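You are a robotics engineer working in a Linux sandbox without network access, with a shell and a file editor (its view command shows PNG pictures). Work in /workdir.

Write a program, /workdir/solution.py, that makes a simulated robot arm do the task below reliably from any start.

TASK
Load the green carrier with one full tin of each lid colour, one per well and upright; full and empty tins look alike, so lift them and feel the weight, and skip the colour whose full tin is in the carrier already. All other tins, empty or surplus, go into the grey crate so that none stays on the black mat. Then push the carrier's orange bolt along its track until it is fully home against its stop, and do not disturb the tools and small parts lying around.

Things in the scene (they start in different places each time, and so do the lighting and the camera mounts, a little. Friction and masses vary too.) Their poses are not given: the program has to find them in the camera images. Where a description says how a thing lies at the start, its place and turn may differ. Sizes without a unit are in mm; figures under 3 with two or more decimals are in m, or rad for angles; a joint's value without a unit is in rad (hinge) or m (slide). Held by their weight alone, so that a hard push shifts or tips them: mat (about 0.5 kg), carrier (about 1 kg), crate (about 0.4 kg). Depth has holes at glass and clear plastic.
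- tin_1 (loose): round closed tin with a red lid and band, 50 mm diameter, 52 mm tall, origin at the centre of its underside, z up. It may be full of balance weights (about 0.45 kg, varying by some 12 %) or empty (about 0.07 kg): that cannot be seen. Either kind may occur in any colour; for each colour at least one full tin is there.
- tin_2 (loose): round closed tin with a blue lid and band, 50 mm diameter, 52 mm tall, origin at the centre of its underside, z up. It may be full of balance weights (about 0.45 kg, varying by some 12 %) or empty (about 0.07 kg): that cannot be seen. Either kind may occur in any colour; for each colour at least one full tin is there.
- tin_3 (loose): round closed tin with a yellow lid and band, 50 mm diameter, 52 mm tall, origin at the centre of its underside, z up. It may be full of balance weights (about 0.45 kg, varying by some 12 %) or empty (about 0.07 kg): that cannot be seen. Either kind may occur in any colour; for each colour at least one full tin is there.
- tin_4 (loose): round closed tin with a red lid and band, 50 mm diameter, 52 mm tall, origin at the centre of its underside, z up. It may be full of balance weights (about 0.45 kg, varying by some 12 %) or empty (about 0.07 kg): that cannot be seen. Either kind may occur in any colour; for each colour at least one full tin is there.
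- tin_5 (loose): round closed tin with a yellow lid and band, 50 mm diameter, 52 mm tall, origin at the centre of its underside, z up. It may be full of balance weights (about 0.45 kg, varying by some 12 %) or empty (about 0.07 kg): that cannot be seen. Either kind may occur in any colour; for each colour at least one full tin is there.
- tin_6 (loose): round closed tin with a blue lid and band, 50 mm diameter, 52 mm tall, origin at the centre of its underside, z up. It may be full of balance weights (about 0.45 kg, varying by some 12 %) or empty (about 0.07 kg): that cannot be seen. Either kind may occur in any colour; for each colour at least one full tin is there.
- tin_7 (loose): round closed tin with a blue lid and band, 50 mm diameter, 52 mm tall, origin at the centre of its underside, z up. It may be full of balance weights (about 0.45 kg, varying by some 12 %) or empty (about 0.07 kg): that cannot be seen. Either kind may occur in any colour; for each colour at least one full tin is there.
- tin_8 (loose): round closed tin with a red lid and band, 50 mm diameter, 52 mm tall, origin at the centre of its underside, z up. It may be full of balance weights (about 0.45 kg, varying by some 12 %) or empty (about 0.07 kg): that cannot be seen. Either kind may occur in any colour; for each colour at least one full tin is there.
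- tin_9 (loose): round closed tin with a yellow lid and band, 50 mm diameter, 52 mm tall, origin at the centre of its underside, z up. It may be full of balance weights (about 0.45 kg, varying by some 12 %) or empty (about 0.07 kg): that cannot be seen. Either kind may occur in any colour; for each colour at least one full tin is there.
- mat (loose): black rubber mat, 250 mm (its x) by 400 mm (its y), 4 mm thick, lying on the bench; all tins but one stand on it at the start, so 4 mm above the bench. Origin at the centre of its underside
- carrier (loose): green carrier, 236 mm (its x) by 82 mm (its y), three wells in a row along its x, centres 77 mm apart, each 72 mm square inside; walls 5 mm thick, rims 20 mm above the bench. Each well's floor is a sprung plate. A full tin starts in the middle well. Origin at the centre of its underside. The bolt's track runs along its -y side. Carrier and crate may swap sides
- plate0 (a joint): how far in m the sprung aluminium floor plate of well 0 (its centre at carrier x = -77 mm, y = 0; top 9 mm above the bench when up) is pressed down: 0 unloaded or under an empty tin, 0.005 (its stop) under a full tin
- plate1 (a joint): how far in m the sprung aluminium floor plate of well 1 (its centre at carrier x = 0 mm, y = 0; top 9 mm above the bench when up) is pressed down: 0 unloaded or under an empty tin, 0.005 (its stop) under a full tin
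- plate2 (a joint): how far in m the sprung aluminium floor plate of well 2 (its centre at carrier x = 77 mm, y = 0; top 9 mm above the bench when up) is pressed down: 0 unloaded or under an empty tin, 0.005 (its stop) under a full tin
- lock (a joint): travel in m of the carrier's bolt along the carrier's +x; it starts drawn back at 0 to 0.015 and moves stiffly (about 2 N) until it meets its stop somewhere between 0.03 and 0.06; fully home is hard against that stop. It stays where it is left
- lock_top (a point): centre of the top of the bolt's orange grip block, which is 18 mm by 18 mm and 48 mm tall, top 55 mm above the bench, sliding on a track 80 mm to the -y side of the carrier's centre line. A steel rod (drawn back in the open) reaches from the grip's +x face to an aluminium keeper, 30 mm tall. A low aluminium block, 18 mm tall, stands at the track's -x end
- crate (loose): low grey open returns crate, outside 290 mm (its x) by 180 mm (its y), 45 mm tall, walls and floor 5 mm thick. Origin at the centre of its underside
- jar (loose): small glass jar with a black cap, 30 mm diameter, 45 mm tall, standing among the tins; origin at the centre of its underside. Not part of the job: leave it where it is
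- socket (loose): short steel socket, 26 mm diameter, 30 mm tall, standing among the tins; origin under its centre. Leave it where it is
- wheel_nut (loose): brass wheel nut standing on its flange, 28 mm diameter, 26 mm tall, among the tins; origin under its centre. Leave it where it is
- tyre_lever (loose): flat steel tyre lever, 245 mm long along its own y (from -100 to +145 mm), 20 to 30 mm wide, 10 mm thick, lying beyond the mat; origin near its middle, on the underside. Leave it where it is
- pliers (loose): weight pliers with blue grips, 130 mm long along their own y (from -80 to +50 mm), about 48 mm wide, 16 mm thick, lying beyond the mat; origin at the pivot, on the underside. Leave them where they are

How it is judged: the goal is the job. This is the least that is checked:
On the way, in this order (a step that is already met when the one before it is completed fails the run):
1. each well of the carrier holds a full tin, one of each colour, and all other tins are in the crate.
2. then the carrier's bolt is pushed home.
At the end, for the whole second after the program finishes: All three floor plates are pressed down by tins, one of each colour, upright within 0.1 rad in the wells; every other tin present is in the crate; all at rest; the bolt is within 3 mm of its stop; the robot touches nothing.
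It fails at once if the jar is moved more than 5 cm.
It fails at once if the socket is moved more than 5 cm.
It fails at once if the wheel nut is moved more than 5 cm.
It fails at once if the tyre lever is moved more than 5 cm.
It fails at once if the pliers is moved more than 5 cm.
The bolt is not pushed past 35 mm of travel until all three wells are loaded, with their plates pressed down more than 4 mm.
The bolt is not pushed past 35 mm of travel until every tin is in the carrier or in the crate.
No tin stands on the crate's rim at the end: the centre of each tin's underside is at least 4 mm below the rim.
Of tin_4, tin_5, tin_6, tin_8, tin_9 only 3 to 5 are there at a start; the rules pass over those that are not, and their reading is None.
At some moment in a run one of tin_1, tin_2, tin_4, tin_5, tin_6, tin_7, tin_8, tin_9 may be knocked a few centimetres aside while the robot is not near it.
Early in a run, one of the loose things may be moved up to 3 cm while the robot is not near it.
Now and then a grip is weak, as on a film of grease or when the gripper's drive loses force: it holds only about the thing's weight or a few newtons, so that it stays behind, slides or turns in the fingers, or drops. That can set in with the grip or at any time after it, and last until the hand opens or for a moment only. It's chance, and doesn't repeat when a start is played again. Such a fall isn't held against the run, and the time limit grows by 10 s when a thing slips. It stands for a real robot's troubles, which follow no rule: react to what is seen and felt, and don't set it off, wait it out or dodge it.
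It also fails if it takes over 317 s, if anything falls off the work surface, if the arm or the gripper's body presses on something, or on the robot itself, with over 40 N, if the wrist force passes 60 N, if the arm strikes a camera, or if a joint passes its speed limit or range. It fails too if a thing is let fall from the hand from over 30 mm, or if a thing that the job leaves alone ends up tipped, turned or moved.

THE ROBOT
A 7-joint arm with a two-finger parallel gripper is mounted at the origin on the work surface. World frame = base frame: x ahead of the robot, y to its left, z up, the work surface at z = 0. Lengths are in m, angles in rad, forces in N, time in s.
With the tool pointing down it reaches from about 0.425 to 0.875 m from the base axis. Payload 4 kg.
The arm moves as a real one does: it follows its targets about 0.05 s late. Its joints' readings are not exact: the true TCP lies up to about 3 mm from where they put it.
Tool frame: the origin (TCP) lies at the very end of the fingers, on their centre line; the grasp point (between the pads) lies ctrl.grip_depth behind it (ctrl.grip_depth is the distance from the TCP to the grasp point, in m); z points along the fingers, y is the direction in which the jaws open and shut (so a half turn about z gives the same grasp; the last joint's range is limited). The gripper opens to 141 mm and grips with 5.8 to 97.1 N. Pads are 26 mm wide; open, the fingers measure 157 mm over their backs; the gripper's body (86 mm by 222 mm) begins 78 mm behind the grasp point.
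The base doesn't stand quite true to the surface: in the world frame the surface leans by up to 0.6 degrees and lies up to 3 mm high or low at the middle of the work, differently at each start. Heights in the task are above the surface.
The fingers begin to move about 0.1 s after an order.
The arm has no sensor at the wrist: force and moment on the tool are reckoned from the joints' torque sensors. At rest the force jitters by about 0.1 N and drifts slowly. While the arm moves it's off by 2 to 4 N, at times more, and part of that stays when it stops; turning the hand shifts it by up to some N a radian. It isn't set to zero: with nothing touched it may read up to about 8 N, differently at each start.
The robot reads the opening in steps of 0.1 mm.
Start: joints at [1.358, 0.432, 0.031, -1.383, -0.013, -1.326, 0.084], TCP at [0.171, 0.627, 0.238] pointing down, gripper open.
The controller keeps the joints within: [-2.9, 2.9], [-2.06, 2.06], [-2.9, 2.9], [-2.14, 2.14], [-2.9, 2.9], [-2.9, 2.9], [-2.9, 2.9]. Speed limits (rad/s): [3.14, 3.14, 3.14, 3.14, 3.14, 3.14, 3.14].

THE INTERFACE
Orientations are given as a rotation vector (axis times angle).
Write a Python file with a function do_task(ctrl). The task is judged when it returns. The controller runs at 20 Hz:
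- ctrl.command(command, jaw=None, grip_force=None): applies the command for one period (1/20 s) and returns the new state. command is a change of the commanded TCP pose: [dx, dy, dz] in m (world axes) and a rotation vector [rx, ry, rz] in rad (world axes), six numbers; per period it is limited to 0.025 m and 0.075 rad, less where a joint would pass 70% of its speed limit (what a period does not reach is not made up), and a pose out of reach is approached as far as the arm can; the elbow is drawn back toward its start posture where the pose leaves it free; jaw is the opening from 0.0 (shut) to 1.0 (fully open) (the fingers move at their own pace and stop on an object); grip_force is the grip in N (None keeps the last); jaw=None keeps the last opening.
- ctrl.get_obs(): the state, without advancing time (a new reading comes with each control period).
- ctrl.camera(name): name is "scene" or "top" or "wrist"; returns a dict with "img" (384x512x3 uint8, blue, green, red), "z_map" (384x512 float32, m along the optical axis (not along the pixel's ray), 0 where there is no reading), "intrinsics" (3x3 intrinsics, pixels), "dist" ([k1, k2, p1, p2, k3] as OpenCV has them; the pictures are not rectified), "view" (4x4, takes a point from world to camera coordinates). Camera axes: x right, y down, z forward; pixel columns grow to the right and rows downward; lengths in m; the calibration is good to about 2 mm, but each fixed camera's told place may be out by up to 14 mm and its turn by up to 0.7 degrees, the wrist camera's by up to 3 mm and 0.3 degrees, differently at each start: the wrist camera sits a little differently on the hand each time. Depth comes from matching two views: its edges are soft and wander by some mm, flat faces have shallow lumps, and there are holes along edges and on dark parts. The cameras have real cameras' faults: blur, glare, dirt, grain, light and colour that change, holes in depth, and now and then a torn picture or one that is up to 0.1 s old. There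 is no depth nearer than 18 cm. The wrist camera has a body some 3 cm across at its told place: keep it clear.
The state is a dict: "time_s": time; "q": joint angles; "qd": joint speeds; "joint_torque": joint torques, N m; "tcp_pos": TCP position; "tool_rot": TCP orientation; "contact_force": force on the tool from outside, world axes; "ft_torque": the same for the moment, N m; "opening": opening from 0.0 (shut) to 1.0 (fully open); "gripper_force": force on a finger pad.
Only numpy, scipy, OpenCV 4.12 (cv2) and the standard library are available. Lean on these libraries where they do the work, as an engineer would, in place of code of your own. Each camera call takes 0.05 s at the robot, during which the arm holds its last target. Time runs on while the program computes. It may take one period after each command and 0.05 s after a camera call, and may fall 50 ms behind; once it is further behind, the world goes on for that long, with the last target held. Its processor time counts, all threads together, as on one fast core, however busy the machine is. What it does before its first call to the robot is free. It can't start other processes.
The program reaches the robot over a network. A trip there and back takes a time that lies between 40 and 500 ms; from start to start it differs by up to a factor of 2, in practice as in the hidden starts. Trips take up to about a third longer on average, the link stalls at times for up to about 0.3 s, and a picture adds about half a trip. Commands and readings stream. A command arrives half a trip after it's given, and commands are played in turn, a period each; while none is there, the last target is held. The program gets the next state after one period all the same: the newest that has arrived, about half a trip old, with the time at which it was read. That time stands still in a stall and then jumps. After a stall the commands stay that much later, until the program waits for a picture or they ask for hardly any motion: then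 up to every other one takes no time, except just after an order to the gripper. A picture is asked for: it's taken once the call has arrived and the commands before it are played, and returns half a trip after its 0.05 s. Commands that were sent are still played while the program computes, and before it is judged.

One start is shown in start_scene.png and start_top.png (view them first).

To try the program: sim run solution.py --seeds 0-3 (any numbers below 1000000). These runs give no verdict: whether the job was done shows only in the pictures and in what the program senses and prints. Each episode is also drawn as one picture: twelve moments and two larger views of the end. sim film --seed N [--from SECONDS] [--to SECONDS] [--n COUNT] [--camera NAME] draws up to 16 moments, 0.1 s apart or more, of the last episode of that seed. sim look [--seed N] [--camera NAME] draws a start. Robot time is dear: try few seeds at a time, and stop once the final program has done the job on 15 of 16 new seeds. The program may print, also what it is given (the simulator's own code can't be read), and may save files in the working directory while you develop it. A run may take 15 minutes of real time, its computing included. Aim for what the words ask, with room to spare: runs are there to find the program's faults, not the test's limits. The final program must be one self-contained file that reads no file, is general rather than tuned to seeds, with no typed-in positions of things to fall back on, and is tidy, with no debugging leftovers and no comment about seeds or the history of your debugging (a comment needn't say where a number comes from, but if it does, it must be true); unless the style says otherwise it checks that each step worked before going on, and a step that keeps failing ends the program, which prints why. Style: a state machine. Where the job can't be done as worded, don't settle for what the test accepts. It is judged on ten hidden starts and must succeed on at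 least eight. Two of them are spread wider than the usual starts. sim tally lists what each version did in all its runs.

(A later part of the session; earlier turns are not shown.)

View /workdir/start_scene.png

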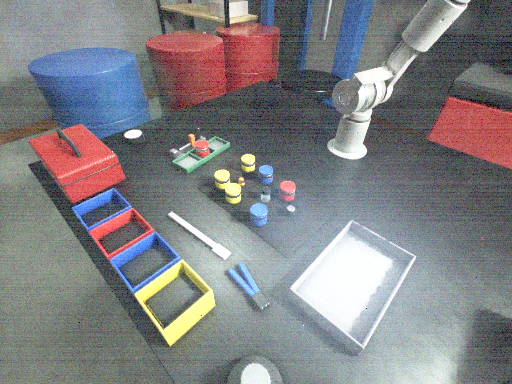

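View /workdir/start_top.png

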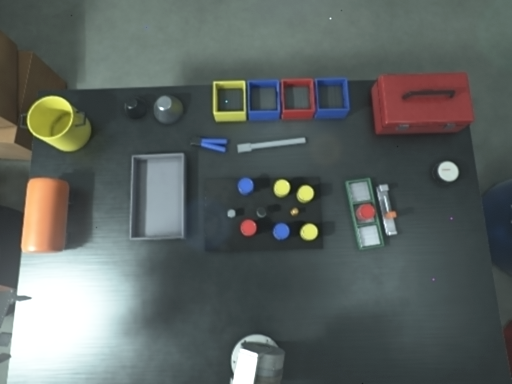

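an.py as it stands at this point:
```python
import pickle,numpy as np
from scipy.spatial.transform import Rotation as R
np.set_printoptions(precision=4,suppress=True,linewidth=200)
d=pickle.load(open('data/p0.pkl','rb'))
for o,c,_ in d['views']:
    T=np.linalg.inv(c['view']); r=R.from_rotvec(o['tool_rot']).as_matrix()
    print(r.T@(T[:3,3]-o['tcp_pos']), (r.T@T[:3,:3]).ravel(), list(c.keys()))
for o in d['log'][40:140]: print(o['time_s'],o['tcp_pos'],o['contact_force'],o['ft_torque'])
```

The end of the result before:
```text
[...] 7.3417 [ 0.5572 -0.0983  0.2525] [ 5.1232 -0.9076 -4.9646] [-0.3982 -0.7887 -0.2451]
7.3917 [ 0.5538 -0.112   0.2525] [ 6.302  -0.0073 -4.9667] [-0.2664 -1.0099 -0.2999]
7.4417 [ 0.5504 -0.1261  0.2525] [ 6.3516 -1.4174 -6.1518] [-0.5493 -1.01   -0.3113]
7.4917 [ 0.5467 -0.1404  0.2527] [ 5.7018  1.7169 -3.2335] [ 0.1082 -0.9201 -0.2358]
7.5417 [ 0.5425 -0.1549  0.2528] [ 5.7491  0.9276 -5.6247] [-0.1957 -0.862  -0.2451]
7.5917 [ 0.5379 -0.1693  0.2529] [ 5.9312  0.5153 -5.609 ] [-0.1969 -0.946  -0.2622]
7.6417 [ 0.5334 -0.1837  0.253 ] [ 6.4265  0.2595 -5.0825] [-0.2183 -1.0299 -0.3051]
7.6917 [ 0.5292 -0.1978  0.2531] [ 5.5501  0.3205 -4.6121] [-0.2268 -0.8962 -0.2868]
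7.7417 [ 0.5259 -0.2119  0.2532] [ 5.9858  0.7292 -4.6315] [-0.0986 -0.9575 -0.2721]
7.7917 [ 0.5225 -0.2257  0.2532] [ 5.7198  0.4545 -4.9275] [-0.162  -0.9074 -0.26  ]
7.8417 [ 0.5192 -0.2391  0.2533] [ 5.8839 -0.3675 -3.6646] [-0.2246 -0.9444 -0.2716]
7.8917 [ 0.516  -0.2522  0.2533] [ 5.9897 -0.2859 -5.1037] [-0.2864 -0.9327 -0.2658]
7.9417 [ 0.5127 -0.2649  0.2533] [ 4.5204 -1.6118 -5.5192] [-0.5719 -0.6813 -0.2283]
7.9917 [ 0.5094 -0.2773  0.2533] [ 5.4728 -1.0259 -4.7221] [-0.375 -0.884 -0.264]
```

```bash
cd /workdir; python3 -c "
import cv2,numpy as np
im=[cv2.imread('pics/look_%d.png'%i) for i in range(1,13)]
print(im[0].shape)
im=[cv2.resize(i,(512,384)) for i in im]
cv2.imwrite('pics/a.png',np.vstack([np.hstack(im[k:k+3]) for k in range(0,12,3)]))"
```

View /workdir/pics/a.png

```text
(384, 512, 3)
```

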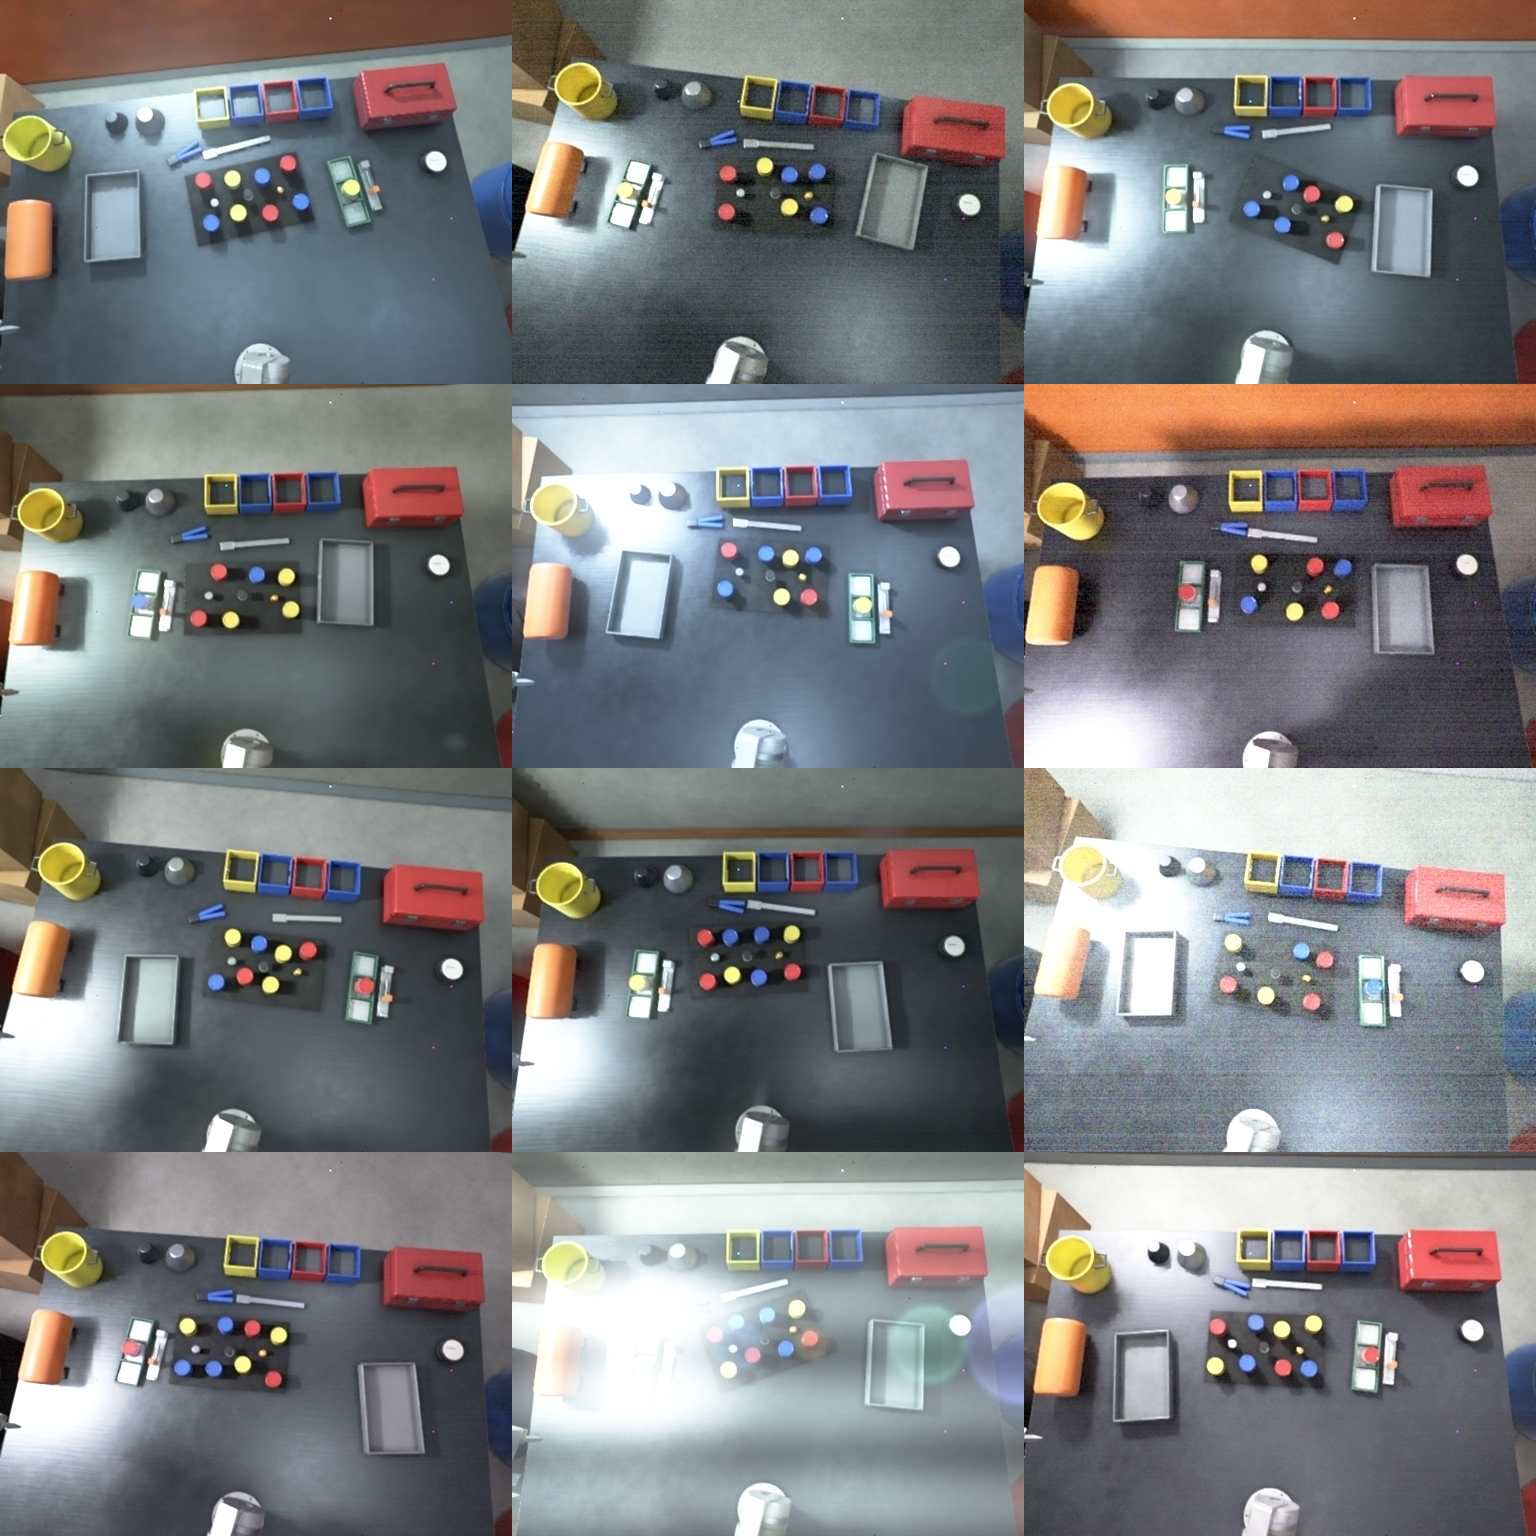

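```bash
cd /workdir; cat > an.py <<'E'
import pickle,numpy as np,cv2,sys
np.set_printoptions(precision=4,suppress=True,linewidth=220)
d=pickle.load(open(sys.argv[1],'rb'))
def pts(c):
    z=c['z_map'];K=c['intrinsics'];T=np.linalg.inv(c['view'])
    u,v=np.meshgrid(np.arange(512.),np.arange(384.))
    n=cv2.undistortPoints(np.stack([u,v],-1).reshape(-1,1,2),K,np.array(c['dist'])).reshape(384,512,2)
    return (np.dstack([n*z[...,None],z])@T[:3,:3].T+T[:3,3])[z>0]
ims=[]
for o,c,_ in d['views']:
    P=pts(c); A=np.c_[P[:,:2]-[.6,0],np.ones(len(P))]
    k=abs(P[:,2])<.012
    for t in [.004,.002,.0015,.001,.001]:
        pl=np.linalg.lstsq(A[k],P[k,2],rcond=None)[0]; h=P[:,2]-A@pl; k=(h<t)&(h>-.004)
    print(pl,h[k].std(), np.median(h[(h>.052)&(h<.062)]))
    M=np.full((500,1200),-1.,'f4'); i=((.85-P[:,0])*1000).astype(int); j=((.6-P[:,1])*1000).astype(int)
    g=(i>=0)&(i<500)&(j>=0)&(j<1200); np.maximum.at(M,(i[g],j[g]),h[g])
    M2=cv2.dilate(M,np.ones((2,2))); M=np.where(M<-.5,M2,M)
    ims.append(M)
def col(M,lo,hi):
    im=cv2.applyColorMap(np.clip((M-lo)/(hi-lo)*255,0,255).astype('u1'),cv2.COLORMAP_TURBO); im[M<-.5]=0; return im
cv2.imwrite('pics/a.png',np.vstack([col(ims[1],-.003,.008),col(ims[2],-.003,.06)]))
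cv2.imwrite('pics/b.png',cv2.resize(col(ims[0][100:420,150:450],-.003,.035),None,fx=3,fy=3,interpolation=0))
E
python3 an.py data/p0.pkl
```

View /workdir/pics/a.png

View /workdir/pics/b.png

```text
[0.0004 0.0071 0.0038] 0.0006789397888591059 0.055018518325554114
[-0.0061  0.0058  0.0048] 0.0007624059828498835 0.05415673957786433
[-0.0038  0.0075  0.0048] 0.0007089424710897908 0.05470172862175815
[-0.0153  0.006   0.006 ] 0.000956379494887096 0.05363417357565563
```

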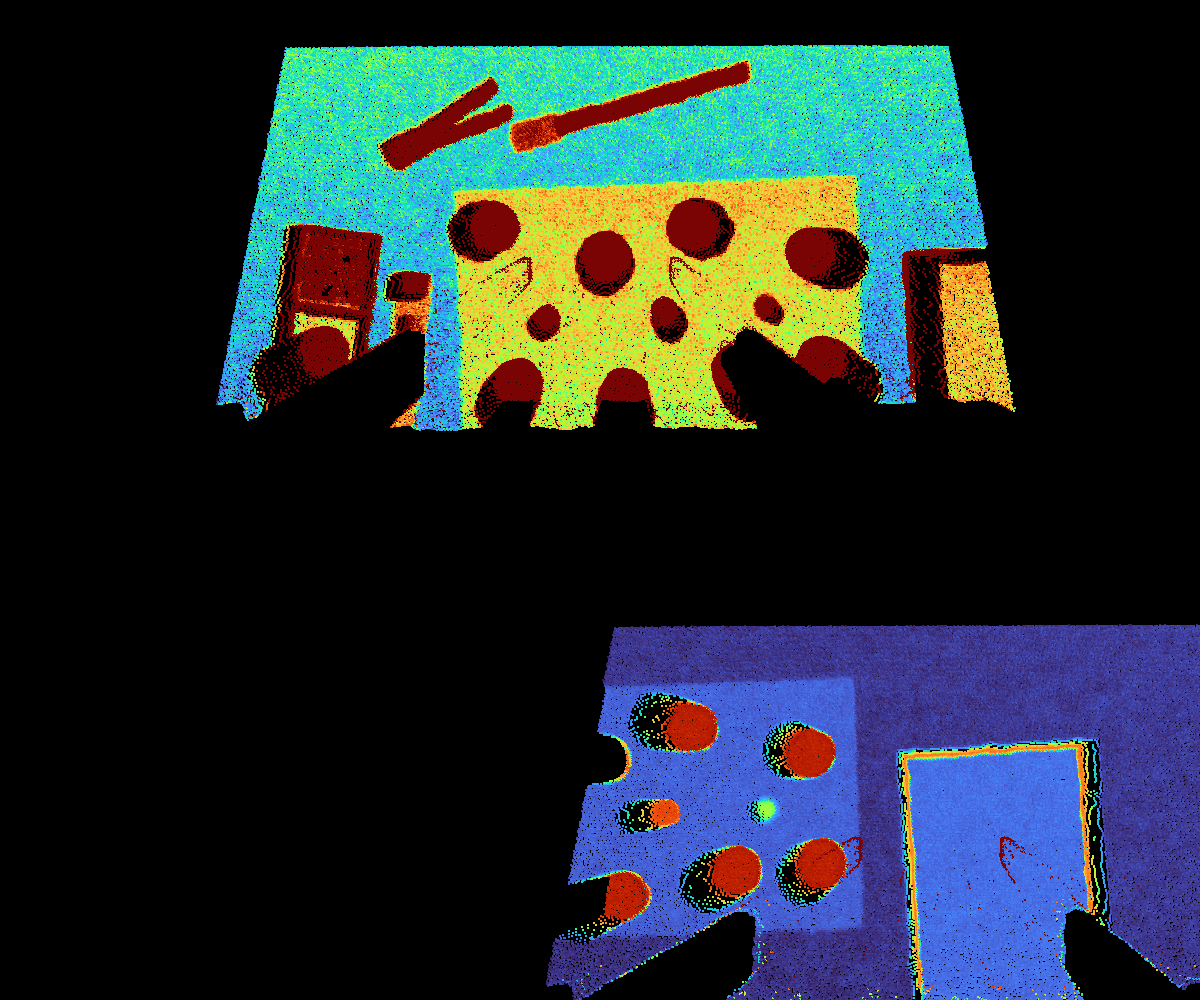

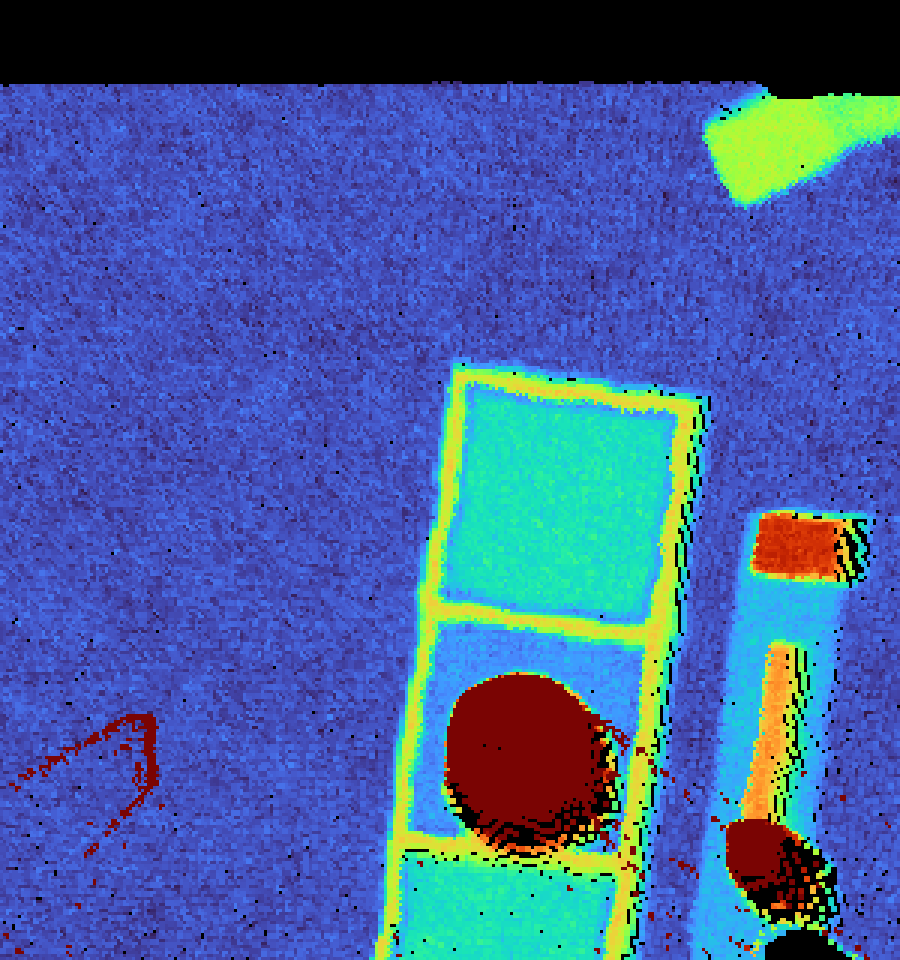

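```bash
cd /workdir; cat > probe.py <<'E'
import numpy as np, pickle, time, os, cv2
from scipy.spatial.transform import Rotation as R
def pts(c):
    z=c['z_map'];K=c['intrinsics'];T=np.linalg.inv(c['view'])
    u,v=np.meshgrid(np.arange(512.),np.arange(384.))
    n=cv2.undistortPoints(np.stack([u,v],-1).reshape(-1,1,2),K,np.array(c['dist'])).reshape(384,512,2)
    return (np.dstack([n*z[...,None],z])@T[:3,:3].T+T[:3,3])[z>0]
def tins(c):
    P=pts(c); P=P[(P[:,2]>.048)&(P[:,2]<.068)]
    M=np.zeros((400,800),'u1'); i=((P[:,0]-.2)/.002).astype(int); j=((P[:,1]+.8)/.002).astype(int)
    g=(i>=0)&(i<400)&(j>=0)&(j<800); M[i[g],j[g]]=1
    M=cv2.morphologyEx(M,cv2.MORPH_CLOSE,np.ones((3,3))); M=cv2.morphologyEx(M,cv2.MORPH_OPEN,np.ones((5,5)))
    n,l,s,ce=cv2.connectedComponentsWithStats(M)
    out=[]
    for k in range(1,n):
        if 400<s[k,4]<650 and max(s[k,2:4])<32:
            xy=np.array([.2+(ce[k,1]+.5)*.002,-.8+(ce[k,0]+.5)*.002]); z=np.median(P[np.linalg.norm(P[:,:2]-xy,axis=1)<.018,2]); out.append(np.r_[xy,z])
    return out
def do_task(ctrl):
    out={'views':[]}; log=[]; marks=[]
    o=ctrl.get_obs()
    for n in ['top','scene']: out[n]=[ctrl.camera(n)]
    p=np.array(o['tcp_pos']); r=R.from_rotvec(o['tool_rot'])
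    def hold(n,**k):
        for i in range(n): o=ctrl.command(np.zeros(6),**k); log.append(dict(o,cmd=p.copy()))
        return o
    def go(pt,rt=None,T=None):
        nonlocal p,r
        rt=r if rt is None else rt
        d=np.array(pt)-p; w=(rt*r.inv()).as_rotvec()
        T=T or max(.6+np.linalg.norm(d)/.3,.6+np.linalg.norm(w)/.8)
        s=np.linspace(0,1,int(T*20)+1); s=10*s**3-15*s**4+6*s**5
        for k in np.diff(s):
            o=ctrl.command(np.r_[d*k,w*k]); p=p+d*k; log.append(dict(o,cmd=p.copy()))
        r=rt
    def mark(s): marks.append((s,len(log)))
    def down(yaw): return R.from_euler('z',yaw)*R.from_euler('x',np.pi)
    def look():
        o=hold(12); c=ctrl.camera('wrist'); out['views'].append((o,c,None)); return c
    for pt in [(0.50,0.36,0.38),(0.54,0,0.38),(0.50,-0.36,0.38)]:
        go(pt,down(0)); c=look()
        if pt[1]==0: T=tins(c)
        p=p+(log[-1]['tcp_pos']-p)*(pt[1]>0)
    T=[t for t in T if abs(t[1])<.2 and t[0]<.78]; print(T)
    for t in T[:4]:
        hold(1,jaw=.5,grip_force=20)
        go([t[0],t[1],.15],down(0)); c=look()
        cand=[u for u in tins(c) if np.linalg.norm(u[:2]-t[:2])<.04]
        if not cand: continue
        t=cand[0]; z=t[2]-.024
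        go([t[0],t[1],z+.05],T=.8)
        mark('desc'); go([t[0],t[1],z],T=1.); hold(12);mark('base_dn')
        go([t[0],t[1],z+.012],T=.8); hold(16);mark('base_up')
        go([t[0],t[1],z],T=.8); hold(16);mark('base_dn2')
        hold(24,jaw=0); mark('closed')
        go([t[0],t[1],z+.012],T=.8); hold(16);mark('up')
        go([t[0],t[1],z+.024],T=.8); hold(16);mark('up2')
        go([t[0],t[1],z+.012],T=.8); hold(16);mark('dn')
        go([t[0],t[1],z+.06],T=.8); look()
        go([t[0],t[1],z+.0005],T=1.2); hold(10); mark('set')
        hold(16,jaw=.5); mark('open')
        go([t[0],t[1],.13],T=1.)
    out['log']=log; out['marks']=marks
    pickle.dump(out,open('data/q_%d.pkl'%time.time_ns(),'wb'))
E
sim run probe.py --seeds 11; sim run probe.py --seeds 9;  sim run probe.py --seeds 2; ls data
```

```text
seed 11: ran (84.13 s)
  peaks (forces smoothed over 0.04 s; joint_speed as a share of its limit): {'wrist_N': 24.45, 'joint_speed': 0.26}
  printed:
    [array([0.44664789, 0.10760563, 0.05114185]), array([0.49409865, 0.02841256, 0.05231126]), array([ 0.51598089, -0.08156051,  0.05379725]), array([ 0.54923045, -0.16302469,  0.05473953]), array([0.56493679, 0.15643567, 0.0511112 ]), array([0.60922667, 0.08542667, 0.05193697]), array([ 0.63187671, -0.01968493,  0.05361971]), array([ 0.65524034, -0.12148069,  0.05433487])]
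seed 11 drawn, picture: /workdir/pics/film_2_11.png
1 run
seed 9: stopped at 21.57 s: the force at the wrist passed 60 N (21.57 s)
  peaks (forces smoothed over 0.04 s; joint_speed as a share of its limit): {'wrist_N': 60.41, 'joint_speed': 0.27}
  printed:
    [array([0.44329053, 0.00449053, 0.0576424 ]), array([0.46404065, 0.13143902, 0.05650474]), array([ 0.58090818, -0.17797405,  0.05855963]), array([ 0.60352655, -0.09778319,  0.05785227]), array([0.60841847, 0.13376228, 0.05610394])]
seed 9 drawn, picture: /workdir/pics/film_3_9.png
1 run
seed 2: ran (85.19 s)
  peaks (forces smoothed over 0.04 s; joint_speed as a share of its limit): {'wrist_N': 9.41, 'joint_speed': 0.26}
  printed:
    [array([0.45686871, 0.10886871, 0.05388184]), array([ 0.4878137 , -0.18804925,  0.05407498]), array([ 0.50118427, -0.08999775,  0.05392743]), array([0.58476471, 0.12593697, 0.05414702]), array([ 0.60861625, -0.07760948,  0.05441984]), array([0.62798649, 0.00917117, 0.05467854]), array([ 0.63196802, -0.16798081,  0.0538635 ])]
seed 2 drawn, picture: /workdir/pics/film_4_2.png
1 run
p0.pkl
q_1799219161415653427.pkl
q_1799219308819681228.pkl
```

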